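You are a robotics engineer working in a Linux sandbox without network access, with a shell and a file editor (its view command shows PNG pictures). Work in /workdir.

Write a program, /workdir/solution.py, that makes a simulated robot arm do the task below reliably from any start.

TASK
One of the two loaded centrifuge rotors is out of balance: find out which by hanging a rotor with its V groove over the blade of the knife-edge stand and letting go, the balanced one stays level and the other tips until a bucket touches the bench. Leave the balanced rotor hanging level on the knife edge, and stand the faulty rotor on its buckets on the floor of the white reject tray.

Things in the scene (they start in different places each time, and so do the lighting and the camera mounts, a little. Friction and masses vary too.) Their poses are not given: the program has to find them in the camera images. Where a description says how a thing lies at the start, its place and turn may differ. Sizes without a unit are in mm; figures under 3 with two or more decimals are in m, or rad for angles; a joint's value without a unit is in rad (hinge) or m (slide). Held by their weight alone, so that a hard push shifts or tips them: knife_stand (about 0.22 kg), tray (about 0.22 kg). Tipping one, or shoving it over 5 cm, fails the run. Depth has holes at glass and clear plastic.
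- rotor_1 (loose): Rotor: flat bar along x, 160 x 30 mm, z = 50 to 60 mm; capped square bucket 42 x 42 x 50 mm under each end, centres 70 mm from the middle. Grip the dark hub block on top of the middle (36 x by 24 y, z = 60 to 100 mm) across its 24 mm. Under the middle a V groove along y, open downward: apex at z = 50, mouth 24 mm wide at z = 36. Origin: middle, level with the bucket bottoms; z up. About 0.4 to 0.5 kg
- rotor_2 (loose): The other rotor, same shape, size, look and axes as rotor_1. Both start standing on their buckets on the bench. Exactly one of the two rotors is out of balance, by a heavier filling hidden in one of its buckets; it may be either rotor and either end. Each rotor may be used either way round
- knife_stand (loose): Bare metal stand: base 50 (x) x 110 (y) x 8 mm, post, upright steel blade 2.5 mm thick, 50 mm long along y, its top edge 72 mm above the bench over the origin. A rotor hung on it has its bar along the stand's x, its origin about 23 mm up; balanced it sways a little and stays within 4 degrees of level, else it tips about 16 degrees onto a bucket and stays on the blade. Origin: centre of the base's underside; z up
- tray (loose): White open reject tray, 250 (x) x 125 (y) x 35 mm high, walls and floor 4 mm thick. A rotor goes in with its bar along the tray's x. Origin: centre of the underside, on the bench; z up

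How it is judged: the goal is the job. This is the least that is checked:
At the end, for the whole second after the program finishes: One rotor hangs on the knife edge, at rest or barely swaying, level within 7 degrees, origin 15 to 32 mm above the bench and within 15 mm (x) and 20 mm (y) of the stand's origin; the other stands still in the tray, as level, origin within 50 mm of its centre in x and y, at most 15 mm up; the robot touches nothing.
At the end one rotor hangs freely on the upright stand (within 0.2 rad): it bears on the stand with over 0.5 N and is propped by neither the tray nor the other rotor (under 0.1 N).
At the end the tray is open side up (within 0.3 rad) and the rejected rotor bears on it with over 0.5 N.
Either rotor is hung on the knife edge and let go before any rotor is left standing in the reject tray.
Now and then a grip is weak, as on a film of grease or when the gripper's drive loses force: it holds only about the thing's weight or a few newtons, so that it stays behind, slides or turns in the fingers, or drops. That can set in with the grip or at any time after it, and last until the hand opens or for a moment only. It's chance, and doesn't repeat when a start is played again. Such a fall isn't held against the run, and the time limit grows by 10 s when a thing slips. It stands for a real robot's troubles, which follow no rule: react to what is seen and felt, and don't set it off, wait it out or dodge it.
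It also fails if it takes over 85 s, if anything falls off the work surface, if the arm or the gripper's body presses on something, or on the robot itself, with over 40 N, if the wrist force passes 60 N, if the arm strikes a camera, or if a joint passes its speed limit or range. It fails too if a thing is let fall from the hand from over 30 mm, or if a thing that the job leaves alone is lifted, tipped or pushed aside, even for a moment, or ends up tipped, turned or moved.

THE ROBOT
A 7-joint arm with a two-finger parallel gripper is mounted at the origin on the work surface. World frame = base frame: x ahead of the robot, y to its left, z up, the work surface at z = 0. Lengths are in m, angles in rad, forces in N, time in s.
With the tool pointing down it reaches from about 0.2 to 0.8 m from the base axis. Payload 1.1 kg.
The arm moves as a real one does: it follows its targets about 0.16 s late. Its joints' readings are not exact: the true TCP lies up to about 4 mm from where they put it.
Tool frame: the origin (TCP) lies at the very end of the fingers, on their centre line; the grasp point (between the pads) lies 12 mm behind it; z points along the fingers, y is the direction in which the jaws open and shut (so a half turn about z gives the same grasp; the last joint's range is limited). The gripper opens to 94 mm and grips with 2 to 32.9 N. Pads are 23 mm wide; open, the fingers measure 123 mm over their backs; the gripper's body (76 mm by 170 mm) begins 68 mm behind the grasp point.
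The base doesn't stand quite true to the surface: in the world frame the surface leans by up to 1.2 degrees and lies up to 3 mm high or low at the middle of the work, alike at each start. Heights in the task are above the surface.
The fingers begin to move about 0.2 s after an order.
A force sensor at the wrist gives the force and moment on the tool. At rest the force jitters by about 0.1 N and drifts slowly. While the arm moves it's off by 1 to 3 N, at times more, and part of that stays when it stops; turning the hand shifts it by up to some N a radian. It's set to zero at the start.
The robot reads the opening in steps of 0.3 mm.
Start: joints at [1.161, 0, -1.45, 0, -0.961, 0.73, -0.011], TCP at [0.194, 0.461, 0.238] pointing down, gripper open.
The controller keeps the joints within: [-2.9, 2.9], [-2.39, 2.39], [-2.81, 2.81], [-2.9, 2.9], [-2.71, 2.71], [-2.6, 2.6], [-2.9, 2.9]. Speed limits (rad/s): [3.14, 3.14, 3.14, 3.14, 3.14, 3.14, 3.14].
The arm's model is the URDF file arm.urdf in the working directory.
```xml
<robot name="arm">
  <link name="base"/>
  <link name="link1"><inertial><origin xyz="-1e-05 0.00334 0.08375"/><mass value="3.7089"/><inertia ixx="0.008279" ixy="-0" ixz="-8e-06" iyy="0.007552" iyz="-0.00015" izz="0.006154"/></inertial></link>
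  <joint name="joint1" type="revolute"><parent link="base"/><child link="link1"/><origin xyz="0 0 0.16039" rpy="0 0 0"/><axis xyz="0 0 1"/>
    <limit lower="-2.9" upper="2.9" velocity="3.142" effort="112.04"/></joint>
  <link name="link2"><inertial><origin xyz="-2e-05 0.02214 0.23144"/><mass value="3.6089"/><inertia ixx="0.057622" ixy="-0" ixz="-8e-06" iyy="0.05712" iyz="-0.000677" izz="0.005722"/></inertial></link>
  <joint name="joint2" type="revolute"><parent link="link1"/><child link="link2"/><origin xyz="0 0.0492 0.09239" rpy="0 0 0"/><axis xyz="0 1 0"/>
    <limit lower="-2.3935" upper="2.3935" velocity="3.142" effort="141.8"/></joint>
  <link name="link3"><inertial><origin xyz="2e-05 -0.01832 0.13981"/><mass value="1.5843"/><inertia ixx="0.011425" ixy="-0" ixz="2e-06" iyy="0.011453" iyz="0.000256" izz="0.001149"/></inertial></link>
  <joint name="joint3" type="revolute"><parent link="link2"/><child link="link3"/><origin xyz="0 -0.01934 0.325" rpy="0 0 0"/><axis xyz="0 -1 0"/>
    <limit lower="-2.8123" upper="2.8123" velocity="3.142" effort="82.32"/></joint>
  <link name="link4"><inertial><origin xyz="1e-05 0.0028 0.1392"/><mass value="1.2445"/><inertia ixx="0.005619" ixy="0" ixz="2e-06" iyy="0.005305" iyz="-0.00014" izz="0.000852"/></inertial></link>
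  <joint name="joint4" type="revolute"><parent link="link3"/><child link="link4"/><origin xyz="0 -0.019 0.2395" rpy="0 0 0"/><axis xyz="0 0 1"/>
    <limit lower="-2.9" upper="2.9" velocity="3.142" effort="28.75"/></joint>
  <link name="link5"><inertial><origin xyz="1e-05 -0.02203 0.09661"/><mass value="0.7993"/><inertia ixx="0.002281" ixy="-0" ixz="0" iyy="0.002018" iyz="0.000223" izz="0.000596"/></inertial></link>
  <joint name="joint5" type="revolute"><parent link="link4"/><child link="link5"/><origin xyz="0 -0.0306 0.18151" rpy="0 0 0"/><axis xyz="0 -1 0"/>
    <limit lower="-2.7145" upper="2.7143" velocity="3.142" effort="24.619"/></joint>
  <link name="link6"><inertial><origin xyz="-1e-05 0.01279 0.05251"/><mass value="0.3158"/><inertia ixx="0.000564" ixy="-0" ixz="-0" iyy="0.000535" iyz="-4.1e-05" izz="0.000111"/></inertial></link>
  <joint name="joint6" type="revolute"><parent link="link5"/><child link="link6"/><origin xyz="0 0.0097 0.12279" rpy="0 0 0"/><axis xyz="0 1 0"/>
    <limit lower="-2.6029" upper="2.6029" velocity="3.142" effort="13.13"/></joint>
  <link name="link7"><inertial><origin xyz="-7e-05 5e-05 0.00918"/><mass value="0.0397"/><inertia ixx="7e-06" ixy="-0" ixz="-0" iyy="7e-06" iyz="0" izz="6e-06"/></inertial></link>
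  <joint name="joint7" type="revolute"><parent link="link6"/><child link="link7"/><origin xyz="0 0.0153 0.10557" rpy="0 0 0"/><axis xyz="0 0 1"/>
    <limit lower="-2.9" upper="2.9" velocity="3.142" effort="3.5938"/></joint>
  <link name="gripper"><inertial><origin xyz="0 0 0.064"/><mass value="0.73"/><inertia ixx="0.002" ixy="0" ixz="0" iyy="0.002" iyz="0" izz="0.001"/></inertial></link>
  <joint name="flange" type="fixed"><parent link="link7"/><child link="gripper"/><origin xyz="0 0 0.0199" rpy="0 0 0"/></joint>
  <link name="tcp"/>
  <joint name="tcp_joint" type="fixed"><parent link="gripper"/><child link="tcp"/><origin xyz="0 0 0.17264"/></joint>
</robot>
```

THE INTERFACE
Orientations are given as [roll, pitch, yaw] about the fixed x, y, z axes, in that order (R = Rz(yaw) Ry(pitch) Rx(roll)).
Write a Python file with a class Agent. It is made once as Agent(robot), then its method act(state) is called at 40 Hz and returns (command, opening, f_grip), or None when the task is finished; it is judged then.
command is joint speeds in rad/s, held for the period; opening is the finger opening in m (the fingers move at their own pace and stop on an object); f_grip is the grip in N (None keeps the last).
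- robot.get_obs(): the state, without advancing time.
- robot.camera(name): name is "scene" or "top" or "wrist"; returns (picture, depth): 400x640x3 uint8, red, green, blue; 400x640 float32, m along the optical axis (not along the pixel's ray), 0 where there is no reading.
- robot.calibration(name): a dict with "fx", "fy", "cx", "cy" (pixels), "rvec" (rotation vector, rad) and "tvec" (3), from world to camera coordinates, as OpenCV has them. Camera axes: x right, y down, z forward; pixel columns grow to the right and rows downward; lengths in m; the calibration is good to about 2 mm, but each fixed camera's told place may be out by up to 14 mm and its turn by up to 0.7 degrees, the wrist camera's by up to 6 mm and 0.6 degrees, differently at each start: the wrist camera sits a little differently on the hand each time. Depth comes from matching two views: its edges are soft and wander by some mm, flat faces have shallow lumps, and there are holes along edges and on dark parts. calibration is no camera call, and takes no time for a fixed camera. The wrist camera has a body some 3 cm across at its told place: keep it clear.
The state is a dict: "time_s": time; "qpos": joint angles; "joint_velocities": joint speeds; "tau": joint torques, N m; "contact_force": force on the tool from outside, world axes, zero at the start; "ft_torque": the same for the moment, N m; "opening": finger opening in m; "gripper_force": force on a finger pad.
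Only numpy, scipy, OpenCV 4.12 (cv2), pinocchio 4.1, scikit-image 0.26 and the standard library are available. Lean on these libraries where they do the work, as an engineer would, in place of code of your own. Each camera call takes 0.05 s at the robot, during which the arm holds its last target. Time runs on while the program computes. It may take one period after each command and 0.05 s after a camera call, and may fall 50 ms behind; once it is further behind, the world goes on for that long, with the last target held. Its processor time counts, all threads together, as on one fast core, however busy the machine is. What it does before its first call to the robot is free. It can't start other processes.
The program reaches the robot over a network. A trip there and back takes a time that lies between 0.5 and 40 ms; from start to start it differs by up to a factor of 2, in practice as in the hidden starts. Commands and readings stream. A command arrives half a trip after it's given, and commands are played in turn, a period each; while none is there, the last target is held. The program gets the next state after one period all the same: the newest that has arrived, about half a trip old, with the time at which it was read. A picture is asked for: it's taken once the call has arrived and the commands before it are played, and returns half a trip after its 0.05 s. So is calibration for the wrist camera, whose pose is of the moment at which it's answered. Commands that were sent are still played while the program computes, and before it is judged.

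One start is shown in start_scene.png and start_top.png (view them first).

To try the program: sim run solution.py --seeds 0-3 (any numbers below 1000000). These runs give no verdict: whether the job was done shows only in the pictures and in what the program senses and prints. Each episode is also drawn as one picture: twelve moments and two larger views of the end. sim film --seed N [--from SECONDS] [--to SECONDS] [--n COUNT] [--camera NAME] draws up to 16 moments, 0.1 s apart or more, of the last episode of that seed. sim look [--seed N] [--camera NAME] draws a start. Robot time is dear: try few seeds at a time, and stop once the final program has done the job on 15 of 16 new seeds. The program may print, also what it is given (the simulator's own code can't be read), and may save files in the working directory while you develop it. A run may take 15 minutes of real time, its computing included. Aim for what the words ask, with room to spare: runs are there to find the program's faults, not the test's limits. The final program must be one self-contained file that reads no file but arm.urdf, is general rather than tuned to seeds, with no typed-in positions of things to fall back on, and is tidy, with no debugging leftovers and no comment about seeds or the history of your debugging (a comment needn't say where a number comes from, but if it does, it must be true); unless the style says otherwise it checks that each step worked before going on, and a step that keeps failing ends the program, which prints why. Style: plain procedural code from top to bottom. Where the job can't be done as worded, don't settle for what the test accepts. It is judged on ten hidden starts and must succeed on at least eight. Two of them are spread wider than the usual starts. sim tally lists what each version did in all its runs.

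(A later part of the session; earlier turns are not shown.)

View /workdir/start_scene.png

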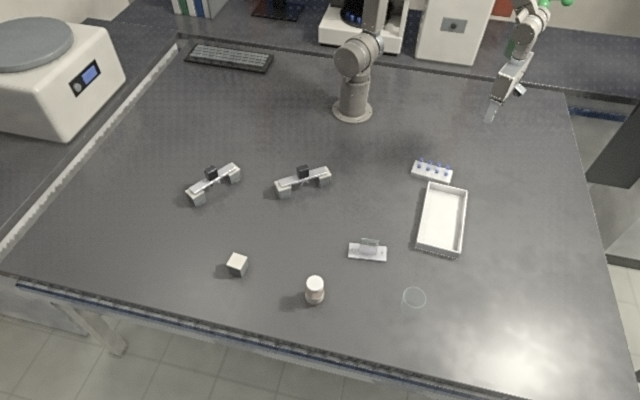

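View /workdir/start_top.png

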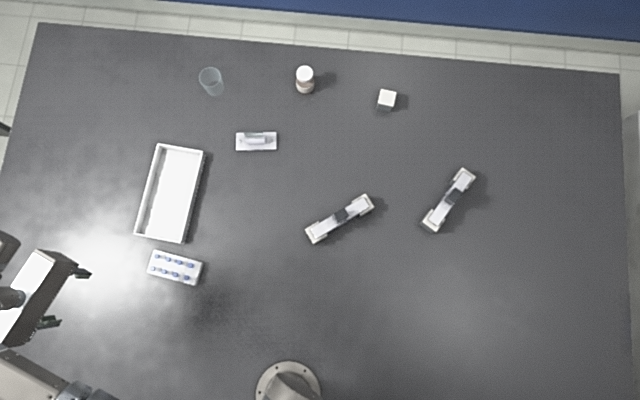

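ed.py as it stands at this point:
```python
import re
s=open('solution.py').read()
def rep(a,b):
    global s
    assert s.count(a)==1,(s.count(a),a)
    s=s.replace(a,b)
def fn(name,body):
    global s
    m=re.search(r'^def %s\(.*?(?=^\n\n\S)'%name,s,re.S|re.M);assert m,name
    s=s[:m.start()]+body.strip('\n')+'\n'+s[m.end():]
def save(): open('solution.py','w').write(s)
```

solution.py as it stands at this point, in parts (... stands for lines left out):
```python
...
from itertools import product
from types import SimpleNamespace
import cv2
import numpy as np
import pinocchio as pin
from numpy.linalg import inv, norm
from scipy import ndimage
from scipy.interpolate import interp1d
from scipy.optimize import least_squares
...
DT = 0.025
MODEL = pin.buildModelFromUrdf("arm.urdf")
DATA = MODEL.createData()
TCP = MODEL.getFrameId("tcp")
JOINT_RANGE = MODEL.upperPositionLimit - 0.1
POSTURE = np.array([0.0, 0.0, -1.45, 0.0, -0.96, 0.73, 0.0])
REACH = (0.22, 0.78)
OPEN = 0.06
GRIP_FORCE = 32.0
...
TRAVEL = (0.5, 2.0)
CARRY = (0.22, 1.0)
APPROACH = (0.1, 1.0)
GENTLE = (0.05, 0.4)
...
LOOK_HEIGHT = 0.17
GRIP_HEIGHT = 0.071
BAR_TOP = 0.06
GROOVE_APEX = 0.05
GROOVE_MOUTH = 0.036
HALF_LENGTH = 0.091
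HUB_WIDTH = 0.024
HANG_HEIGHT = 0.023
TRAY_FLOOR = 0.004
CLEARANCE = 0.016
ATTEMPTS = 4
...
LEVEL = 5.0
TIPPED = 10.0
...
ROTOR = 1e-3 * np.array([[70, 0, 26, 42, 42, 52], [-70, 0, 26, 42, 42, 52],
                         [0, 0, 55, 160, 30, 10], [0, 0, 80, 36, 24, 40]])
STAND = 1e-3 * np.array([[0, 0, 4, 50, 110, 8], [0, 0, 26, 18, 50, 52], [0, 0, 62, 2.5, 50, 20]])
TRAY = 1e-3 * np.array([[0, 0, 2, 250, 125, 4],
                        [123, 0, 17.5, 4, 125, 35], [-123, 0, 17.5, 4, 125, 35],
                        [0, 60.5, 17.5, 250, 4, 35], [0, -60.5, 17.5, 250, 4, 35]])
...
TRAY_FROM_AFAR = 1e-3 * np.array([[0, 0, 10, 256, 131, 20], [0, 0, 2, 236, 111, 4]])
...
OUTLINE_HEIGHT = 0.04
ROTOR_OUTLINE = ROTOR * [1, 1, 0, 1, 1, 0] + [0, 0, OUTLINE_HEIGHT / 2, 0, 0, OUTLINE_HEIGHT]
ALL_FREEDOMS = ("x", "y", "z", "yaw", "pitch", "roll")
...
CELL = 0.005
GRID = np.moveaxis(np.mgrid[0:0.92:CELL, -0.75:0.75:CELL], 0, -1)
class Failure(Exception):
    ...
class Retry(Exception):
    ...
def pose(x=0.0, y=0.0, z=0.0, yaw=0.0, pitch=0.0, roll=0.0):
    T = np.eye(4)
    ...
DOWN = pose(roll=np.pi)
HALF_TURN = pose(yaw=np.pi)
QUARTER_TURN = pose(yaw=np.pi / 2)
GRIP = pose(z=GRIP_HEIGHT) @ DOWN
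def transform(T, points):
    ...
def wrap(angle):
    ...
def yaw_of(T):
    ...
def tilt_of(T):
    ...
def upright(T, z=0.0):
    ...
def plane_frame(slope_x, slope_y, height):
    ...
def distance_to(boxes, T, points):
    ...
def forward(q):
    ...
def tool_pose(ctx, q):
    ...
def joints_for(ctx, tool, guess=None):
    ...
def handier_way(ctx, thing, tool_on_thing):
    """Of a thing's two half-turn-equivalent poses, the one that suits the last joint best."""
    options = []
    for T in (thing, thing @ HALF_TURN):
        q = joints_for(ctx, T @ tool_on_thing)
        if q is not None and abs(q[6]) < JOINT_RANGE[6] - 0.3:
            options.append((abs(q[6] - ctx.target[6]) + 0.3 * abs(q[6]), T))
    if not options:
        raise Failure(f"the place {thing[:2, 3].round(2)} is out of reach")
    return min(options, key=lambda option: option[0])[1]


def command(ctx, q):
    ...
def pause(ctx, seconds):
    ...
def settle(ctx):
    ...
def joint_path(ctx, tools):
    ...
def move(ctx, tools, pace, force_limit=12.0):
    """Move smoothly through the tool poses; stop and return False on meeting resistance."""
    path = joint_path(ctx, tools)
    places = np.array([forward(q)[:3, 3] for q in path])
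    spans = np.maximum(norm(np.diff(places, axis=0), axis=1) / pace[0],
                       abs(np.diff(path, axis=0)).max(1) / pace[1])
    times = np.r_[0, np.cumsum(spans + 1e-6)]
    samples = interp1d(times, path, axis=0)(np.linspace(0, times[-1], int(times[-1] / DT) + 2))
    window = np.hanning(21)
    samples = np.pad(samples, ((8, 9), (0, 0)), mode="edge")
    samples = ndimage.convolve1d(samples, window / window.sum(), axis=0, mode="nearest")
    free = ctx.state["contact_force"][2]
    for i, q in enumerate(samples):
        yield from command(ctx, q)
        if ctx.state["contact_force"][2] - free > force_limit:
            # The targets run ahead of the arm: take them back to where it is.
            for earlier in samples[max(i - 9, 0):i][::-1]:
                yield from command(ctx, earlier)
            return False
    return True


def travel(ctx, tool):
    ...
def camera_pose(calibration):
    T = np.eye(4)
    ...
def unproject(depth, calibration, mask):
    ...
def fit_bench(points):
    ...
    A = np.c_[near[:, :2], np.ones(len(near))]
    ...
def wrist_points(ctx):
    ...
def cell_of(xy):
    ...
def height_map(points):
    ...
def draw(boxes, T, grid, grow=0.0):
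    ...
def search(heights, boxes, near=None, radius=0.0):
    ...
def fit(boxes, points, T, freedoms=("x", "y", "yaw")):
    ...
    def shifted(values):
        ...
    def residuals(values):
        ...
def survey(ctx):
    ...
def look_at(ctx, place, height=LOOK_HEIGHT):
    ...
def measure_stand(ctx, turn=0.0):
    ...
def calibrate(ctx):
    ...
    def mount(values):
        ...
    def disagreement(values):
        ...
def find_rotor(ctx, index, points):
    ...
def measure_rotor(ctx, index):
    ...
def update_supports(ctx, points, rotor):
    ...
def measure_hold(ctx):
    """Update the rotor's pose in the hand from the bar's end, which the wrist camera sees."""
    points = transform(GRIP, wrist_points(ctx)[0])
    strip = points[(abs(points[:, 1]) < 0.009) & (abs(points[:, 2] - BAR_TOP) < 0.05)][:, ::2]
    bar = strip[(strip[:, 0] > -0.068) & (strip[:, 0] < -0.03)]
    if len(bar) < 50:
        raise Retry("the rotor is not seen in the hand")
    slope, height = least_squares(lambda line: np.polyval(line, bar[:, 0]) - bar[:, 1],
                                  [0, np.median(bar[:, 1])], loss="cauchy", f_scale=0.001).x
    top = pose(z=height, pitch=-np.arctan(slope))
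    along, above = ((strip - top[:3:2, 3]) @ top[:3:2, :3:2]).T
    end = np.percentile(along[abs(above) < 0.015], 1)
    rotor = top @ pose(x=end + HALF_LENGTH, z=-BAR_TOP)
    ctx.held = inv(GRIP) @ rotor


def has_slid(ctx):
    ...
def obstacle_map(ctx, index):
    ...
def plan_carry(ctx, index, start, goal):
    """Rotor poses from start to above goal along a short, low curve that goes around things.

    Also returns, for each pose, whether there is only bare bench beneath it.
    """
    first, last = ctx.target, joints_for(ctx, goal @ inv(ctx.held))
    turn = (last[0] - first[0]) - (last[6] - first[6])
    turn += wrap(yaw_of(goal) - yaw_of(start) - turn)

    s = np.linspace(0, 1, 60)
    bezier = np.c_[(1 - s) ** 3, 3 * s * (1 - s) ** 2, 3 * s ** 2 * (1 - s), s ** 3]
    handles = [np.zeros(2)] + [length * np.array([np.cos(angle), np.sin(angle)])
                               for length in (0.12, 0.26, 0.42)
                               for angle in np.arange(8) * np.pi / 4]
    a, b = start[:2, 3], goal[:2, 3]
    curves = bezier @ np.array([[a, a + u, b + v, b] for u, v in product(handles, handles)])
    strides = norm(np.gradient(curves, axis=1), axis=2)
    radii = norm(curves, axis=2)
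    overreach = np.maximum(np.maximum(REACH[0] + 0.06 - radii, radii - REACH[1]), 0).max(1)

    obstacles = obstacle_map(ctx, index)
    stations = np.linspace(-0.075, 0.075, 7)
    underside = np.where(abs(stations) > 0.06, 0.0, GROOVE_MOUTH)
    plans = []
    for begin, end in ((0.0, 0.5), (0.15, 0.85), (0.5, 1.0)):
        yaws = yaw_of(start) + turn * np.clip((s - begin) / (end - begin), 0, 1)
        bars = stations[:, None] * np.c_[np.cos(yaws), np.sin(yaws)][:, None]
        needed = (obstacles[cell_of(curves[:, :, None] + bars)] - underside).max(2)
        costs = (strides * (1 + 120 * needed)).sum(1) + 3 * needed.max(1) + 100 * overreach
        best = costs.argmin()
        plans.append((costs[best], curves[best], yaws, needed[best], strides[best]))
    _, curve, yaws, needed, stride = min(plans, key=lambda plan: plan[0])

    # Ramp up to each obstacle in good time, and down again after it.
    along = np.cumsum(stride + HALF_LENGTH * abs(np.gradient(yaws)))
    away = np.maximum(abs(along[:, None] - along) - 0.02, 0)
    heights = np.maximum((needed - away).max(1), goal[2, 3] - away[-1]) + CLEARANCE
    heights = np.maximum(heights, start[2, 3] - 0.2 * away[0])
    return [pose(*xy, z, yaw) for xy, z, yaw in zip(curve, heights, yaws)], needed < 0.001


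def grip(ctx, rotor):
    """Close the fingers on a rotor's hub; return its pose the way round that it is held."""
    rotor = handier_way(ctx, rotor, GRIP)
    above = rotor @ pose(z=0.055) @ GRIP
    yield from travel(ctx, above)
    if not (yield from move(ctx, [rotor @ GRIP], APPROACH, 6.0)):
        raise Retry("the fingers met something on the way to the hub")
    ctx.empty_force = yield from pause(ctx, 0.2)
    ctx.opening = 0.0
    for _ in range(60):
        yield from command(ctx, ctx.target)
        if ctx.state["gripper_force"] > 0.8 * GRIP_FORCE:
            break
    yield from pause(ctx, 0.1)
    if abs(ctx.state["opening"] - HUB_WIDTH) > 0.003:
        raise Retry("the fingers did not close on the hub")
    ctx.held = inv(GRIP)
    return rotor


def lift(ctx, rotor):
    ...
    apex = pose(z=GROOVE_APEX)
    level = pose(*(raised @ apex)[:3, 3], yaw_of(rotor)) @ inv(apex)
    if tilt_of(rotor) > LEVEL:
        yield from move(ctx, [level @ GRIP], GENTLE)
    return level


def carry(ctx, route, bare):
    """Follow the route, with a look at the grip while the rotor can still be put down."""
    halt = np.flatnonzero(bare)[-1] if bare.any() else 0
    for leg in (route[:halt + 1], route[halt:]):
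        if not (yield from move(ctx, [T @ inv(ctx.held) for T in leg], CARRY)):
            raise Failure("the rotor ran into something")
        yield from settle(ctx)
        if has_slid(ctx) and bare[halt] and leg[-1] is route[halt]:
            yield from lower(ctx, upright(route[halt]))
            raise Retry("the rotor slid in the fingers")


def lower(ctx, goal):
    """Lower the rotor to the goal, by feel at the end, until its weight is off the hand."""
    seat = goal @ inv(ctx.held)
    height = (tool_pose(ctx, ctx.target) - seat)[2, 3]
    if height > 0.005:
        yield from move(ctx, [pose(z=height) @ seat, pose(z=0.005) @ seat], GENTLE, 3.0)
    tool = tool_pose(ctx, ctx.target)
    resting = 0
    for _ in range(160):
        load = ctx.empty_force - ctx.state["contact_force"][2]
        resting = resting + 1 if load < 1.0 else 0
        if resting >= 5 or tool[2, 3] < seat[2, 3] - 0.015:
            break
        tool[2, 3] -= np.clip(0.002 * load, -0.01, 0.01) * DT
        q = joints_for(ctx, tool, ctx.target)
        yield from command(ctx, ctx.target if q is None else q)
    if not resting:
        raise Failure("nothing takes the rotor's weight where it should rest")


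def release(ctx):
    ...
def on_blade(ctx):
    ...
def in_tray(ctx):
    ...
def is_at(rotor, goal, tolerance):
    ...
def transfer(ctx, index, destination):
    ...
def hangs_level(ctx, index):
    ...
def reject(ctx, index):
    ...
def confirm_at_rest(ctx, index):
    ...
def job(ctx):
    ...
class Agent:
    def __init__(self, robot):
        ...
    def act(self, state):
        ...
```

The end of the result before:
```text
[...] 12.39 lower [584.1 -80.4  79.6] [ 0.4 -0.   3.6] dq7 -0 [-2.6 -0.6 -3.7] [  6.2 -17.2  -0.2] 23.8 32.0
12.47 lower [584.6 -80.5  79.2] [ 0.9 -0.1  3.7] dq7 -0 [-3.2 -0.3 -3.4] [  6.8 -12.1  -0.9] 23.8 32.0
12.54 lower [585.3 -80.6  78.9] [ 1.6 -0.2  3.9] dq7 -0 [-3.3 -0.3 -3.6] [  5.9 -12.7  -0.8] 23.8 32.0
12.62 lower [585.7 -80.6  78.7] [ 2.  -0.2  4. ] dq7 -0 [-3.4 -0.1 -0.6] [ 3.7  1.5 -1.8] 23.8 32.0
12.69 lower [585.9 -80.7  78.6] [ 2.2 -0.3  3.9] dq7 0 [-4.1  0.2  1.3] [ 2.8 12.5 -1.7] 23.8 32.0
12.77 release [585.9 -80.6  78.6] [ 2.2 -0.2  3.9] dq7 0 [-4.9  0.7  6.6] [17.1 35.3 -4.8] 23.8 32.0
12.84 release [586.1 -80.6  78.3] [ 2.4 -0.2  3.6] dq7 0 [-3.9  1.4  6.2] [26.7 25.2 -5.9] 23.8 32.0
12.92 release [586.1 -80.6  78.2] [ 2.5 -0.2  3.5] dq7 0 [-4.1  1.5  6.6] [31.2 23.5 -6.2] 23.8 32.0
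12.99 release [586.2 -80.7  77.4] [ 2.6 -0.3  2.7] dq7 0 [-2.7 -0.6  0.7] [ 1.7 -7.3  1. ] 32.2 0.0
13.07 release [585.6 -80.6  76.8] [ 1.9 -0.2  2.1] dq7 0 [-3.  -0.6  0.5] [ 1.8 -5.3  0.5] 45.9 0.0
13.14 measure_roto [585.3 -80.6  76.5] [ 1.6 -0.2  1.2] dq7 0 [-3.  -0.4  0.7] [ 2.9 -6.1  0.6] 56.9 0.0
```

```bash
cd /workdir; rm d/l_*; cat > e3.py <<'E'
from ed import *
rep('''    seat = goal @ inv(ctx.held)
    height = (tool_pose(ctx, ctx.target) - seat)[2, 3]
    if height > 0.005:
        yield from move(ctx, [pose(z=height) @ seat, pose(z=0.005) @ seat], GENTLE, 3.0)
''','''    seat = hand_for(ctx, goal)
    height = (tool_pose(ctx, ctx.target) - seat)[2, 3]
    by_feel = 0.005 + HALF_LENGTH * abs(ctx.held[2, 0])
    if height > by_feel:
        yield from move(ctx, [pose(z=height) @ seat, pose(z=by_feel) @ seat], GENTLE, 3.0)
''')
rep('range(160)','range(240)')
rep('[T @ inv(ctx.held) for T in leg]','[hand_for(ctx, T) for T in leg]')
rep('joints_for(ctx, goal @ inv(ctx.held))','joints_for(ctx, goal @ GRIP)')
rep('''def grip(''','''def hand_for(ctx, rotor):
    """Tool pose, square to a rotor pose, that puts the held rotor's groove where that has it."""
    apex = np.array([0, 0, GROOVE_APEX])
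    return rotor @ pose(*(apex - transform(GRIP @ ctx.held, apex))) @ GRIP


def grip(''')
save()
E
python3 e3.py; cat solution.py dbg_tail.py > dbg.py; sim run dbg.py --seeds 1-8 > r1.txt; grep -E "^seed|peaks| id |At |The |Done|Stopp|Error|plan_c" r1.txt | sed 's/ F \[.*//; s/(forces.*limit)//'; grep -A60 "^seed 2: " r1.txt | sed 's/ *search/ s/g'
```

```text
seed 1: ran (54.77 s, 2.36 s of it while the program computed)
  peaks : {'wrist_N': 5.6, 'joint_speed': 0.64}
    id 658860591
     10.8 plan_carry zmax 76 len 464  
    The rotor on the knife edge leans by 15.9 degrees.
     25.4 plan_carry zmax 69 len 224  
     41.2 plan_carry zmax 88 len 710  
    The rotor on the knife edge leans by 0.4 degrees.
    Done: the balanced rotor hangs level and the faulty one stands in the tray.
seed 2: ran (51.91 s, 2.48 s of it while the program computed)
  peaks : {'wrist_N': 5.78, 'joint_speed': 0.64}
    id 655568716
     11.0 plan_carry zmax 52 len 334  
    The rotor on the knife edge leans by 15.9 degrees.
     24.5 plan_carry zmax 52 len 293  
     39.8 plan_carry zmax 52 len 472  
    The rotor on the knife edge leans by 0.4 degrees.
    Done: the balanced rotor hangs level and the faulty one stands in the tray.
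seed 3: ran (42.32 s, 1.93 s of it while the program computed)
  peaks : {'wrist_N': 5.52, 'joint_speed': 0.63}
    id 658351360
     11.3 plan_carry zmax 80 len 743  
    The rotor on the knife edge leans by 0.7 degrees.
     29.2 plan_carry zmax 51 len 505  
    Done: the balanced rotor hangs level and the faulty one stands in the tray.
seed 4: ran (52.03 s, 2.23 s of it while the program computed)
  peaks : {'wrist_N': 5.41, 'joint_speed': 0.63}
    id 661377124
     10.8 plan_carry zmax 52 len 267  
    The rotor on the knife edge leans by 15.9 degrees.
     24.5 plan_carry zmax 68 len 223  
     39.6 plan_carry zmax 52 len 418  
    The rotor on the knife edge leans by 0.7 degrees.
    Done: the balanced rotor hangs level and the faulty one stands in the tray.
seed 5: ran (55.87 s, 2.32 s of it while the program computed)
  peaks : {'wrist_N': 5.71, 'joint_speed': 0.64}
    id 607238699
     11.1 plan_carry zmax 56 len 489  
    The rotor on the knife edge leans by 15.9 degrees.
     25.9 plan_carry zmax 52 len 218  
     41.8 plan_carry zmax 71 len 524  
    The rotor on the knife edge leans by 0.6 degrees.
    Done: the balanced rotor hangs level and the faulty one stands in the tray.
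seed 6: ran (53.29 s, 2.44 s of it while the program computed)
  peaks : {'wrist_N': 6.46, 'joint_speed': 0.63}
    id 556853105
     11.5 plan_carry zmax 52 len 336  
    The rotor on the knife edge leans by 15.9 degrees.
     25.2 plan_carry zmax 52 len 310  
     41.2 plan_carry zmax 52 len 513  
    The rotor on the knife edge leans by 1.0 degrees.
    Done: the balanced rotor hangs level and the faulty one stands in the tray.
seed 7: ran (27.12 s, 1.32 s of it while the program computed)
  peaks : {'wrist_N': 5.79, 'joint_speed': 0.63}
    id 250354509
     11.1 plan_carry zmax 52 len 555  
    The rotor on the knife edge leans by 15.8 degrees.
     25.7 plan_carry zmax 52 len 303  
    Stopped: the place [0.5  0.14 0.12] is out of reach.
seed 8: ran (52.96 s, 2.26 s of it while the program computed)
  peaks : {'wrist_N': 6.53, 'joint_speed': 0.63}
    id 340745664
     11.0 plan_carry zmax 52 len 349  
    The rotor on the knife edge leans by 15.9 degrees.
     25.1 plan_carry zmax 52 len 308  
     40.5 plan_carry zmax 52 len 391  
    The rotor on the knife edge leans by 1.7 degrees.
    Done: the balanced rotor hangs level and the faulty one stands in the tray.
seed 1 drawn, picture: /workdir/pics/film_30_1.png
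seed 2 drawn, picture: /workdir/pics/film_30_2.png
seed 3 drawn, picture: /workdir/pics/film_30_3.png
seed 4 drawn, picture: /workdir/pics/film_30_4.png
seed 5 drawn, picture: /workdir/pics/film_30_5.png
seed 6 drawn, picture: /workdir/pics/film_30_6.png
seed 7 drawn, picture: /workdir/pics/film_30_7.png
seed 8 drawn, picture: /workdir/pics/film_30_8.png
seed 2: ran (51.91 s, 2.48 s of it while the program computed)
  peaks (forces smoothed over 0.04 s; joint_speed as a share of its limit): {'wrist_N': 5.78, 'joint_speed': 0.64}
  printed:
    id 655568716
 s 0.0997 s 0.1381 s 0.2790 s 0.0671    fit 0.7227 0.0 survey   F [0. 0. 0.] g0.0 o93.9
 s 0.0452    fit 0.9600 2.9 measure_stand  [536.3 40.5 0.0 | r0.0 p-0.0 y171.8] F [ 0.   0.1 -0.3] g0.0 o59.9
 s 0.0272    fit 0.9661 4.8 measure_stand  [531.1 45.6 0.0 | r0.0 p-0.0 y170.2] F [-1.2 -0.9 -0.2] g0.0 o59.9
     4.8 calibrate  [0.6 -5.2 -1.4 | r0.0 p-0.3 y-0.1] F [-1.2 -0.9 -0.2] g0.0 o59.9
 s 0.1219    fit 0.9564 6.3 update_supports  [536.6 45.9 0.0 | r0.0 p-0.0 y170.2] F [-2.6  0.1 -0.3] g0.0 o59.9
     6.3 measure_rotor [415.4 -246.5 0.2 | r-0.4 p-0.0 y22.0]  F [-2.6  0.1 -0.3] g0.0 o59.9
     9.9 grip [415.4 -246.5 0.2 | r0.4 p0.0 y-158.0]  F [-0.7 -0.2  1. ] g31.5 o24.1
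     11.0 measure_hold  [0.3 0.0 1.1 | r0.0 p-0.1 y0.0] F [-0.8 -1.2 -4.7] g31.5 o24.1
     11.0 lift [415.3 -246.1 18.2 | r0.0 p0.0 y-158.0]  F [-0.8 -1.2 -4.7] g31.5 o24.1
     11.0 plan_carry zmax 52 len 334   F [-0.8 -1.2 -4.7] g31.5 o24.1
     13.1 measure_hold  [-0.1 -0.0 1.2 | r0.0 p-0.2 y0.0] F [-1.6 -0.8 -4.6] g31.5 o24.1
     14.1 measure_hold  [-0.3 0.0 1.0 | r0.0 p0.0 y0.0] F [-1.6 -1.  -4.7] g31.5 o24.1
     16.0 lower   F [-3.7 -0.6  0.7] g31.5 o24.1
     16.4 release   F [-1.6 -1.  -0.5] g0.0 o51.0
 s 0.1804    fit 0.9617    fit 0.9211 18.3 update_supports  [540.5 46.1 0.0 | r0.0 p-0.0 y170.2] F [0.2 0.7 0.4] g0.0 o59.9
     18.3 measure_rotor [552.5 45.5 25.1 | r0.0 p15.9 y170.7]  F [0.2 0.7 0.4] g0.0 o59.9
    The rotor on the knife edge leans by 15.9 degrees.
     22.1 grip [552.5 45.5 25.1 | r0.0 p15.9 y170.7]  F [-2.6 -0.2  1.6] g31.9 o23.8
     23.2 measure_hold  [2.3 -0.0 -0.1 | r-0.0 p-0.1 y0.0] F [-2.  -0.9 -4.5] g31.9 o23.8
     24.5 lift [539.0 47.7 41.1 | r0.0 p-0.0 y170.7]  F [-1.6 -1.1 -4.4] g31.9 o23.8
     24.5 plan_carry zmax 52 len 293   F [-1.6 -1.1 -4.4] g31.9 o23.8
     26.1 measure_hold  [2.6 0.0 -0.1 | r0.0 p-0.0 y0.0] F [-1.6 -1.2 -4.6] g31.9 o23.8
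     27.2 measure_hold  [2.4 0.0 0.0 | r0.0 p-0.2 y0.0] F [-1.3 -1.1 -5. ] g31.9 o23.8
     29.5 lower   F [-3.  -2.2  1.9] g31.9 o23.8
     29.9 release   F [-2.  -0.9  0.1] g0.0 o51.0
 s 0.1469    fit 0.9422    fit 0.9220 31.7 update_supports  [540.5 46.1 0.0 | r0.0 p-0.0 y170.2] F [-0.   0.5  0.2] g0.0 o59.9
     31.7 measure_rotor [615.3 305.6 4.2 | r-0.1 p0.0 y170.4]  F [-0.   0.5  0.2] g0.0 o59.9
 s 0.0438    fit 0.9599 33.4 measure_stand  [535.9 43.6 0.0 | r0.0 p-0.0 y171.5] F [-1.6 -1.1  0.1] g0.0 o59.9
 s 0.1552    fit 0.9423 35.2 update_supports  [535.9 43.6 0.0 | r0.0 p-0.0 y171.5] F [-2.9  0.4  0. ] g0.0 o59.9
     35.2 measure_rotor [520.1 -403.9 0.2 | r-0.1 p0.0 y25.2]  F [-2.9  0.4  0. ] g0.0 o59.9
     38.7 grip [520.1 -403.9 0.2 | r0.1 p-0.0 y-154.8]  F [-0.6 -0.3  0.4] g31.6 o23.8
     39.8 measure_hold  [0.8 0.0 0.8 | r0.0 p-0.4 y0.0] F [-1.1 -1.  -4.4] g31.7 o23.8
     39.8 lift [520.1 -403.8 18.2 | r0.0 p0.0 y-154.8]  F [-1.1 -1.  -4.4] g31.7 o23.8
     39.8 plan_carry zmax 52 len 472   F [-1.1 -1.  -4.4] g31.7 o23.8
     42.7 measure_hold  [0.7 0.0 0.6 | r0.0 p-0.2 y0.0] F [-1.7 -1.3 -4.1] g31.7 o23.8
     43.7 measure_hold  [0.6 0.0 0.7 | r0.0 p-0.2 y0.0] F [-1.8 -0.9 -4. ] g31.7 o23.8
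     45.7 lower   F [-3.2 -1.1  0.5] g31.6 o23.8
     46.1 release   F [-1.7 -1.3 -0.1] g0.0 o51.0
 s 0.1868    fit 0.9454    fit 0.9252 48.0 update_supports  [538.8 44.3 0.0 | r0.0 p-0.0 y173.5] F [ 0.3  0.4 -0.2] g0.0 o59.9
     48.0 measure_rotor [538.9 45.0 23.4 | r-0.3 p-0.3 y172.1]  F [ 0.3  0.4 -0.2] g0.0 o59.9
    The rotor on the knife edge leans by 0.4 degrees.
 s 0.1743    fit 0.9504    fit 0.9228 48.8 update_supports  [539.1 45.6 0.0 | r0.0 p-0.0 y171.9] F [ 0.3  0.4 -0.2] g0.0 o59.9
     48.8 measure_rotor [538.9 45.0 23.4 | r-0.1 p-0.5 y171.8]  F [ 0.3  0.4 -0.2] g0.0 o59.9
 s 0.1775    fit 0.9463    fit 0.9311 49.6 update_supports  [538.8 45.5 0.0 | r0.0 p-0.0 y172.7] F [ 0.3  0.3 -0.3] g0.0 o59.9
     49.6 measure_rotor [538.8 45.0 23.4 | r0.5 p-0.6 y172.0]  F [ 0.3  0.3 -0.3] g0.0 o59.9
 s 0.1793    fit 0.9514    fit 0.9297 50.4 update_supports  [538.8 45.6 0.0 | r0.0 p-0.0 y172.1] F [0.2 0.2 0.1] g0.0 o59.9
     50.4 measure_rotor [539.2 44.6 23.4 | r0.6 p-0.5 y172.2]  F [0.2 0.2 0.1] g0.0 o59.9
    Done: the balanced rotor hangs level and the faulty one stands in the tray.
seed 3: ran (42.32 s, 1.93 s of it while the program computed)
  peaks (forces smoothed over 0.04 s; joint_speed as a share of its limit): {'wrist_N': 5.52, 'joint_speed': 0.63}
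  printed:
    id 658351360
 s 0.0545 s 0.1182 s 0.1512 s 0.0545    fit 0.8275 0.0 survey   F [0. 0. 0.] g0.0 o93.9
 s 0.0454    fit 0.9617 2.2 measure_stand  [411.2 356.2 0.0 | r0.0 p-0.0 y1.2] F [-0.6  0.  -0.5] g0.0 o59.9
 s 0.0451    fit 0.9553 4.1 measure_stand  [411.4 355.0 0.0 | r0.0 p-0.0 y4.2] F [ 0.3 -1.4 -0.1] g0.0 o59.9
     4.1 calibrate  [-1.7 1.9 0.3 | r0.2 p0.2 y0.1] F [ 0.3 -1.4 -0.1] g0.0 o59.9
 s 0.1183    fit 0.9593 6.5 update_supports  [410.7 355.5 0.0 | r0.0 p-0.0 y4.2] F [ 0.1 -1.5 -0.2] g0.0 o59.9
```

```bash
cd /workdir; grep -A28 "^seed 7: " r1.txt | sed 's/ *search/ s/g'; python3 - <<'E'
import pickle,numpy as np
L,P=pickle.load(open('d/l_250354509.pkl','rb'))
print([(round(s['time_s']),round(float(q[6]),1)) for s,q,p in L[::40]])
E
```

View /workdir/pics/film_30_1.png

```text
seed 7: ran (27.12 s, 1.32 s of it while the program computed)
  peaks (forces smoothed over 0.04 s; joint_speed as a share of its limit): {'wrist_N': 5.79, 'joint_speed': 0.63}
  printed:
    id 250354509
 s 0.0545 s 0.1069 s 0.1837 s 0.0657    fit 0.8022 0.0 survey   F [0. 0. 0.] g0.0 o93.9
 s 0.0263    fit 0.9604 2.6 measure_stand  [495.0 226.0 0.0 | r0.0 p-0.0 y173.1] F [-0.5  0.9 -0.2] g0.0 o59.9
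 s 0.0379    fit 0.9597 4.6 measure_stand  [494.8 228.0 0.0 | r0.0 p-0.0 y175.1] F [-0.5 -2.6  0.1] g0.0 o59.9
     4.6 calibrate  [1.7 1.1 -0.2 | r0.4 p-0.2 y-0.0] F [-0.5 -2.6  0.1] g0.0 o59.9
 s 0.1034    fit 0.9560 6.3 update_supports  [495.9 227.1 0.0 | r0.0 p-0.0 y175.1] F [-1.5 -3.   0.1] g0.0 o59.9
     6.3 measure_rotor [444.8 -180.0 -0.5 | r-0.5 p-0.0 y53.2]  F [-1.5 -3.   0.1] g0.0 o59.9
     10.0 grip [444.8 -180.0 -0.5 | r0.5 p0.0 y-126.8]  F [-0.9 -0.8  1.7] g31.8 o23.8
     11.1 measure_hold  [1.6 0.0 0.4 | r-0.0 p0.1 y0.0] F [ 0.4 -0.6 -5.3] g31.8 o23.8
     11.1 lift [444.4 -179.8 17.5 | r0.0 p0.0 y-126.8]  F [ 0.4 -0.6 -5.3] g31.8 o23.8
     11.1 plan_carry zmax 52 len 555   F [ 0.4 -0.6 -5.3] g31.8 o23.8
     14.6 measure_hold  [1.9 0.0 0.7 | r0.0 p-0.2 y0.0] F [-0.1 -2.5 -4.9] g31.8 o23.8
     15.7 measure_hold  [1.9 0.0 0.6 | r0.0 p-0.1 y0.0] F [-0.5 -2.8 -4.8] g31.8 o23.8
     17.7 lower   F [-1.9 -3.4  1.3] g31.8 o23.8
     18.1 release   F [-0.4 -2.6  0.2] g0.0 o51.0
 s 0.1890    fit 0.9599    fit 0.9363 19.9 update_supports  [498.7 226.1 0.0 | r0.0 p-0.0 y173.6] F [-0.6  0.6 -0.3] g0.0 o59.9
     19.9 measure_rotor [511.1 227.6 24.1 | r-0.8 p15.8 y175.2]  F [-0.6  0.6 -0.3] g0.0 o59.9
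    The rotor on the knife edge leans by 15.8 degrees.
     23.5 grip [511.1 227.6 24.1 | r0.8 p-15.8 y-4.8]  F [-4.7  0.9  0.4] g31.9 o23.8
     24.5 measure_hold  [0.4 0.0 -1.1 | r0.0 p0.0 y0.0] F [-4.   0.2 -5.6] g31.9 o23.8
     25.7 lift [497.5 228.0 40.3 | r0.0 p0.0 y-4.8]  F [-3.5  0.3 -4.6] g31.9 o23.8
     25.7 plan_carry zmax 52 len 303   F [-3.5  0.3 -4.6] g31.9 o23.8
    Stopped: the place [0.5  0.14 0.12] is out of reach.
seed 8: ran (52.96 s, 2.26 s of it while the program computed)
  peaks (forces smoothed over 0.04 s; joint_speed as a share of its limit): {'wrist_N': 6.53, 'joint_speed': 0.63}
  printed:
[(0, -0.0), (2, -1.0), (3, -1.1), (4, 0.6), (5, 0.5), (6, 0.2), (7, -0.8), (8, -1.3), (9, -1.3), (10, -1.3), (11, -1.3), (12, -1.1), (13, -0.3), (14, 0.2), (15, 0.5), (16, 0.5), (17, 0.5), (18, 0.3), (19, -1.2), (21, -1.9), (22, -2.5), (23, -2.5), (24, -2.5), (25, -2.5), (26, -2.6)]
```

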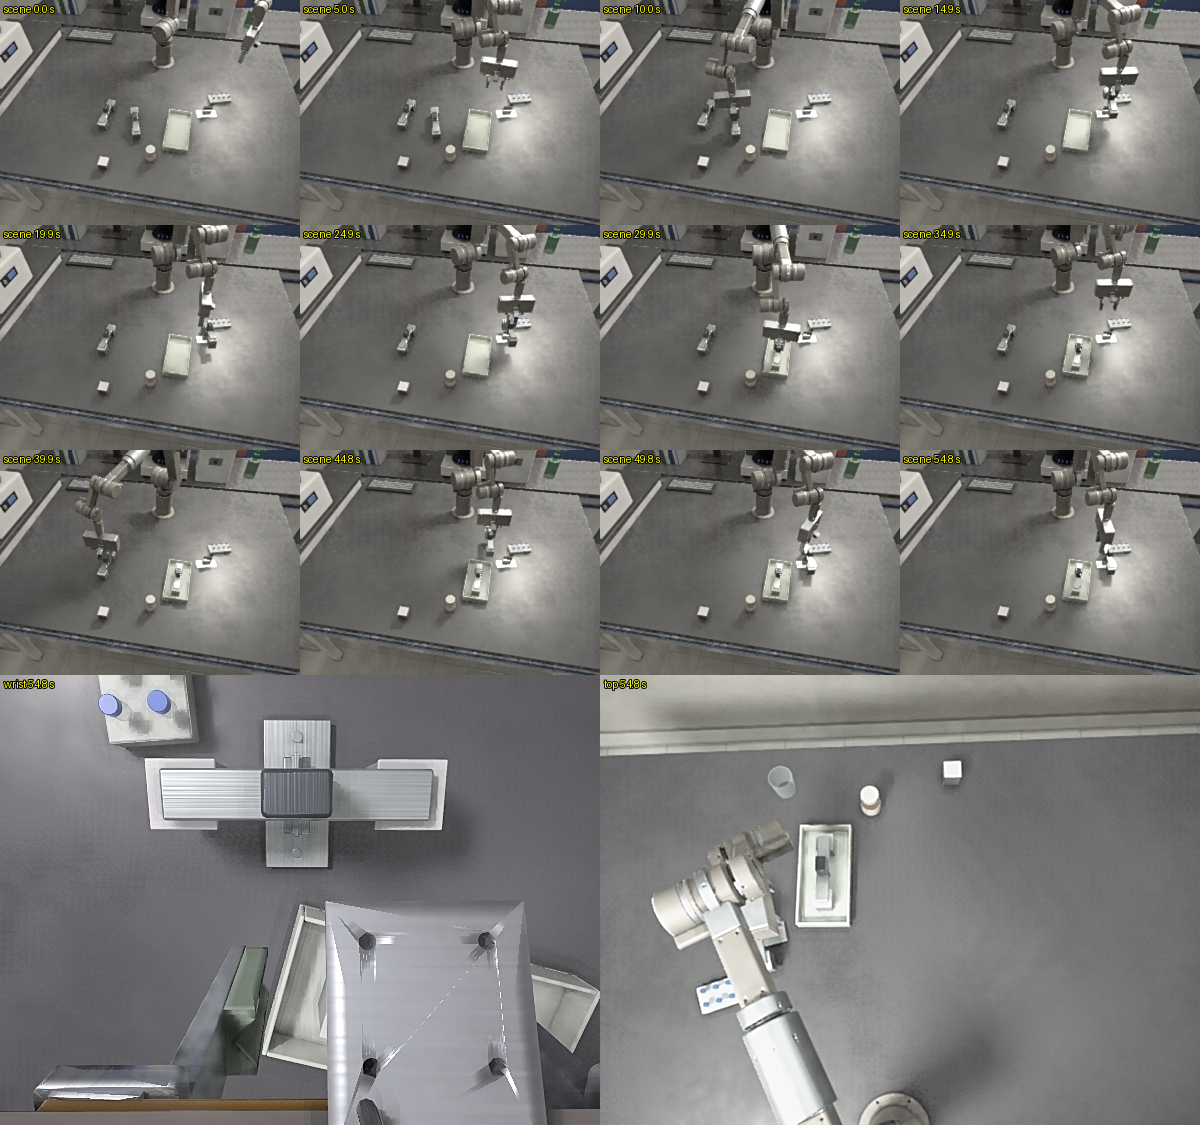

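```bash
cd /workdir; python3 - <<'E'
import pickle,numpy as np,glob,itertools
for f in glob.glob('d/l_*'):
    L,P=pickle.load(open(f,'rb'));o=[]
    for ph,g in itertools.groupby(L,key=lambda l:l[2]):
        z=np.array([l[0]['contact_force'][2] for l in g])
        if ph=='after_lift' and len(z)>9:o.append('%.1f/%.1f'%((z-z[:3].mean()).max(),(np.convolve(z,np.ones(4)/4,'valid')-z[:3].mean()).max()))
    print(o)
E
rm d/l_*; cat > e4.py <<'E'
from ed import *
rep('''        if q is not None and abs(q[6]) < JOINT_RANGE[6] - 0.3:
            options.append((abs(q[6] - ctx.target[6]) + 0.3 * abs(q[6]), T))''','''        if q is not None:
            options.append((abs(q[6] - ctx.target[6]) + 0.6 * q[6] ** 2, T))''')
rep('''        costs = (strides * (1 + 120 * needed)).sum(1) + 3 * needed.max(1) + 100 * overreach
''','''        twist = first[6] + (bearings - bearings[:, :1]) - (yaws - yaws[0])
        costs = (strides * (1 + 120 * needed)).sum(1) + 3 * needed.max(1)
        costs += 100 * (overreach + (abs(twist).max(1) > JOINT_RANGE[6] - 0.15))
''')
rep('''    overreach =''','''    bearings = np.arctan2(curves[..., 1], curves[..., 0])
    overreach =''')
fn('carry','''
def carry(ctx, route, bare):
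    """Follow the route, and put the rotor down on bare bench if it slides in the fingers.

    The grip is looked at before leaving the bare bench, at the end, and if the load lightens.
    """
    last = len(route) - 1
    last_bare = np.flatnonzero(bare).max(initial=0)
    here = 0
    for _ in range(2 + ATTEMPTS):
        stop = last_bare if here < last_bare else last
        tools = [hand_for(ctx, T) for T in route[here:stop + 1]]
        if (yield from move(ctx, tools, CARRY, 2.8)):
            here = stop
        else:
            now = tool_pose(ctx, ctx.target)
            here += np.argmin([norm((tool - now)[:2, 3]) for tool in tools])
        yield from settle(ctx)
        if has_slid(ctx) and bare[here]:
            yield from lower(ctx, upright(route[here]))
            raise Retry("the rotor slid or turned in the fingers on the way")
        if here == last:
            return
    raise Failure("the rotor keeps catching on something on the way")
''')
rep('''    for i, q in enumerate(samples):
        yield from command(ctx, q)
        if ctx.state["contact_force"][2] - free > force_limit:
            # The targets run ahead of the arm: take them back to where it is.
            for earlier in samples[max(i - 9, 0):i][::-1]:
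                yield from command(ctx, earlier)
            return False
''','''    push = 0.0
    for i, q in enumerate(samples):
        yield from command(ctx, q)
        push += 0.5 * (ctx.state["contact_force"][2] - free - push)
        if push > force_limit:
            # The targets run ahead of the arm: take them back towards where it is.
            for earlier in samples[max(i - 5, 0):i][::-1]:
                yield from command(ctx, earlier)
            return False
''')
rep('''        if ctx.state["gripper_force"] > 0.8 * GRIP_FORCE:
            break
    yield from pause(ctx, 0.1)
''','''        if ctx.state["opening"] < HUB_WIDTH + 0.003:
            break
    yield from pause(ctx, 0.15)
''')
rep('''    ctx.held = inv(GRIP)
    return rotor''','''    if ctx.state["gripper_force"] < 0.4 * GRIP_FORCE:
        raise Retry("the fingers closed with too little force")
    ctx.held = inv(GRIP)
    return rotor''')
save()
E
python3 e4.py
cat > inj_tail.py <<'E'

import random as _rd
_B=Agent
class Agent(_B):
    def __init__(s,r):
        _B.__init__(s,r);g=_rd.Random(_ID);s.n=0;s.was=False;s.t0=None
        s.plan={k:(g.uniform(.6,5.),g.choice([.075,.15,.3]),g.random()<.5) for k in (1,3)}
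    def act(s,st):
        o=_B.act(s,st)
        if o is None:return o
        h=s.ctx.held is not None
        if h and not s.was:s.n+=1;s.t0=st['time_s'];s.said=False
        s.was=h
        if h and s.n in s.plan:
            d,l,stay=s.plan[s.n];t=st['time_s']-s.t0-d
            if t>0:
                if not s.said:s.said=True;print('INJECT at %.1f'%st['time_s'],s.ctx.phase,l,stay,_f(tool_pose(s.ctx,st['qpos'])@inv(GRIP)))
                if t<l:return o[0],.027,2.
                if stay:return o[0],0,2.
        return o
E
cat solution.py dbg_tail.py inj_tail.py > inj.py; sim run inj.py --seeds 7-10 > r2.txt
cat > sm.sh <<'E'
grep -E "^seed|peaks| id |At |The |Done|Stopp|Error|INJ$2" $1 | sed 's/ F \[.*//; s/(forces.*limit)//'
E
sh sm.sh r2.txt "|measure_rotor"
```

```text
['1.6/1.5', '1.5/1.0', '1.2/1.0']
['1.4/0.9', '0.7/0.5', '1.5/1.3']
['1.8/1.4']
['1.1/0.8', '0.7/0.5', '1.7/1.3']
['1.5/1.3', '1.9/1.2', '1.5/0.9']
['2.1/1.6', '1.4/1.0']
['1.2/1.0', '1.6/1.1', '1.3/1.1']
['1.5/1.1', '1.9/1.1', '1.2/0.9']
seed 7: ran (71.5 s, 2.8 s of it while the program computed)
  peaks : {'wrist_N': 6.84, 'joint_speed': 0.63}
    id 137369859
     6.3 measure_rotor [444.8 -179.5 -0.5 | r0.0 p-0.1 y53.4] 
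    At 12.2 s the rotor slid or turned in the fingers as it was lifted.
     14.4 measure_rotor [447.7 -182.0 -0.6 | r-0.5 p0.1 y53.7] 
    The rotor is not in its place; picking it up again.
     28.0 measure_rotor [510.7 228.1 24.1 | r-0.9 p15.9 y175.3] 
    The rotor on the knife edge leans by 15.9 degrees.
    At 34.1 s the rotor slid or turned in the fingers as it was lifted.
     36.3 measure_rotor [510.9 228.7 24.1 | r-0.3 p15.8 y175.8] 
    The rotor is not in its place; picking it up again.
     49.4 measure_rotor [599.4 18.5 3.4 | r-0.0 p-0.0 y7.1] 
     52.9 measure_rotor [629.5 -236.2 -0.5 | r-0.3 p0.0 y46.9] 
     67.4 measure_rotor [497.5 227.1 22.5 | r-0.9 p-0.4 y175.9] 
    The rotor on the knife edge leans by 1.0 degrees.
     68.3 measure_rotor [497.8 227.0 22.5 | r-0.4 p0.1 y175.6] 
     69.1 measure_rotor [497.7 226.7 22.5 | r-0.1 p-0.1 y175.8] 
     69.9 measure_rotor [496.8 227.2 22.5 | r-0.3 p-0.3 y176.1] 
    Done: the balanced rotor hangs level and the faulty one stands in the tray.
seed 8: ran (70.31 s, 2.78 s of it while the program computed)
  peaks : {'wrist_N': 6.12, 'joint_speed': 0.63}
    id 132738772
     6.3 measure_rotor [586.4 -333.4 -0.2 | r-0.1 p-0.0 y71.1] 
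    INJECT at 14.0 after_lift 0.15 False [515.0 -96.8 54.2 | r0.0 p0.2 y-179.9]
    At 14.4 s the rotor slipped out of the fingers.
     16.8 measure_rotor [505.2 -97.9 -0.2 | r-0.5 p-0.0 y-1.1] 
    The rotor is not in its place; picking it up again.
     27.0 measure_rotor [503.3 -33.2 24.5 | r-0.5 p15.9 y6.6] 
    The rotor on the knife edge leans by 15.9 degrees.
    INJECT at 33.4 after_lift 0.075 False [517.0 -31.9 41.6 | r0.1 p-0.0 y-173.4]
    At 33.7 s the rotor slipped out of the fingers.
     36.2 measure_rotor [497.6 -22.9 24.6 | r-0.2 p15.9 y6.6] 
    The rotor is not in its place; picking it up again.
     49.7 measure_rotor [486.4 243.7 3.7 | r-0.4 p0.0 y-3.6] 
     52.8 measure_rotor [403.0 -363.5 -0.2 | r-0.4 p-0.0 y75.9] 
     66.3 measure_rotor [513.6 -24.7 22.9 | r-0.4 p0.4 y6.0] 
    The rotor on the knife edge leans by 0.5 degrees.
     67.3 measure_rotor [513.3 -24.5 22.9 | r0.1 p0.2 y5.9] 
     68.0 measure_rotor [512.3 -24.2 22.9 | r0.2 p0.2 y5.7] 
     68.7 measure_rotor [513.4 -24.5 22.9 | r-0.2 p-0.1 y6.0] 
    Done: the balanced rotor hangs level and the faulty one stands in the tray.
seed 9: ran (72.7 s, 2.88 s of it while the program computed)
  peaks : {'wrist_N': 5.37, 'joint_speed': 0.63}
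    id 131573440
     6.4 measure_rotor [463.9 -76.8 -0.4 | r-0.3 p-0.0 y29.2] 
    INJECT at 14.4 after_lift 0.15 True [591.6 244.7 53.6 | r0.0 p0.4 y-173.2]
    At 14.7 s the rotor slid or turned in the fingers on the way.
     17.1 measure_rotor [610.0 247.0 -0.4 | r-0.1 p-0.0 y7.6] 
    The rotor is not in its place; picking it up again.
     28.8 measure_rotor [607.7 313.5 24.4 | r-0.1 p-15.9 y6.0] 
    The rotor on the knife edge leans by 15.9 degrees.
    INJECT at 36.3 after_lift 0.15 True [572.1 201.3 53.6 | r-0.0 p0.1 y-174.1]
    At 36.7 s the rotor slid or turned in the fingers on the way.
     39.1 measure_rotor [589.5 206.4 -0.4 | r0.0 p-0.0 y8.0] 
    The rotor is not in its place; picking it up again.
     50.5 measure_rotor [543.7 91.8 3.7 | r-0.2 p0.0 y9.0] 
     54.7 measure_rotor [478.2 -278.2 -0.4 | r0.5 p-0.0 y4.0] 
     68.5 measure_rotor [593.7 311.9 22.7 | r-0.1 p0.5 y6.9] 
    The rotor on the knife edge leans by 0.5 degrees.
     69.6 measure_rotor [595.3 312.6 22.7 | r0.3 p-0.3 y7.0] 
     70.4 measure_rotor [594.2 311.8 22.8 | r-0.4 p-0.1 y6.9] 
     71.1 measure_rotor [593.9 311.9 22.8 | r-0.0 p0.2 y7.0] 
    Done: the balanced rotor hangs level and the faulty one stands in the tray.
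seed 10: ran (39.81 s, 2.13 s of it while the program computed)
  peaks : {'wrist_N': 5.21, 'joint_speed': 0.64}
    id 125056521
     6.5 measure_rotor [656.8 -158.8 -0.1 | r0.2 p0.1 y166.5] 
    INJECT at 14.3 after_lift 0.15 True [541.0 129.9 53.5 | r-0.1 p0.0 y171.8]
     17.0 measure_rotor [543.3 132.8 23.0 | r0.3 p0.6 y172.5] 
    The rotor on the knife edge leans by 0.6 degrees.
     19.1 measure_rotor [638.4 -308.3 -0.2 | r-0.8 p0.0 y168.3] 
     35.5 measure_rotor [621.5 350.8 1.7 | r0.2 p0.4 y8.3] 
     36.8 measure_rotor [542.7 133.5 23.0 | r0.1 p-0.3 y172.8] 
     37.5 measure_rotor [543.0 133.4 23.0 | r0.0 p-0.2 y172.6] 
     38.2 measure_rotor [543.3 133.6 23.0 | r0.0 p-0.4 y172.5] 
    Done: the balanced rotor hangs level and the faulty one stands in the tray.
seed 7 drawn, picture: /workdir/pics/film_34_7.png
seed 8 drawn, picture: /workdir/pics/film_34_8.png
seed 9 drawn, picture: /workdir/pics/film_34_9.png
seed 10 drawn, picture: /workdir/pics/film_34_10.png
```

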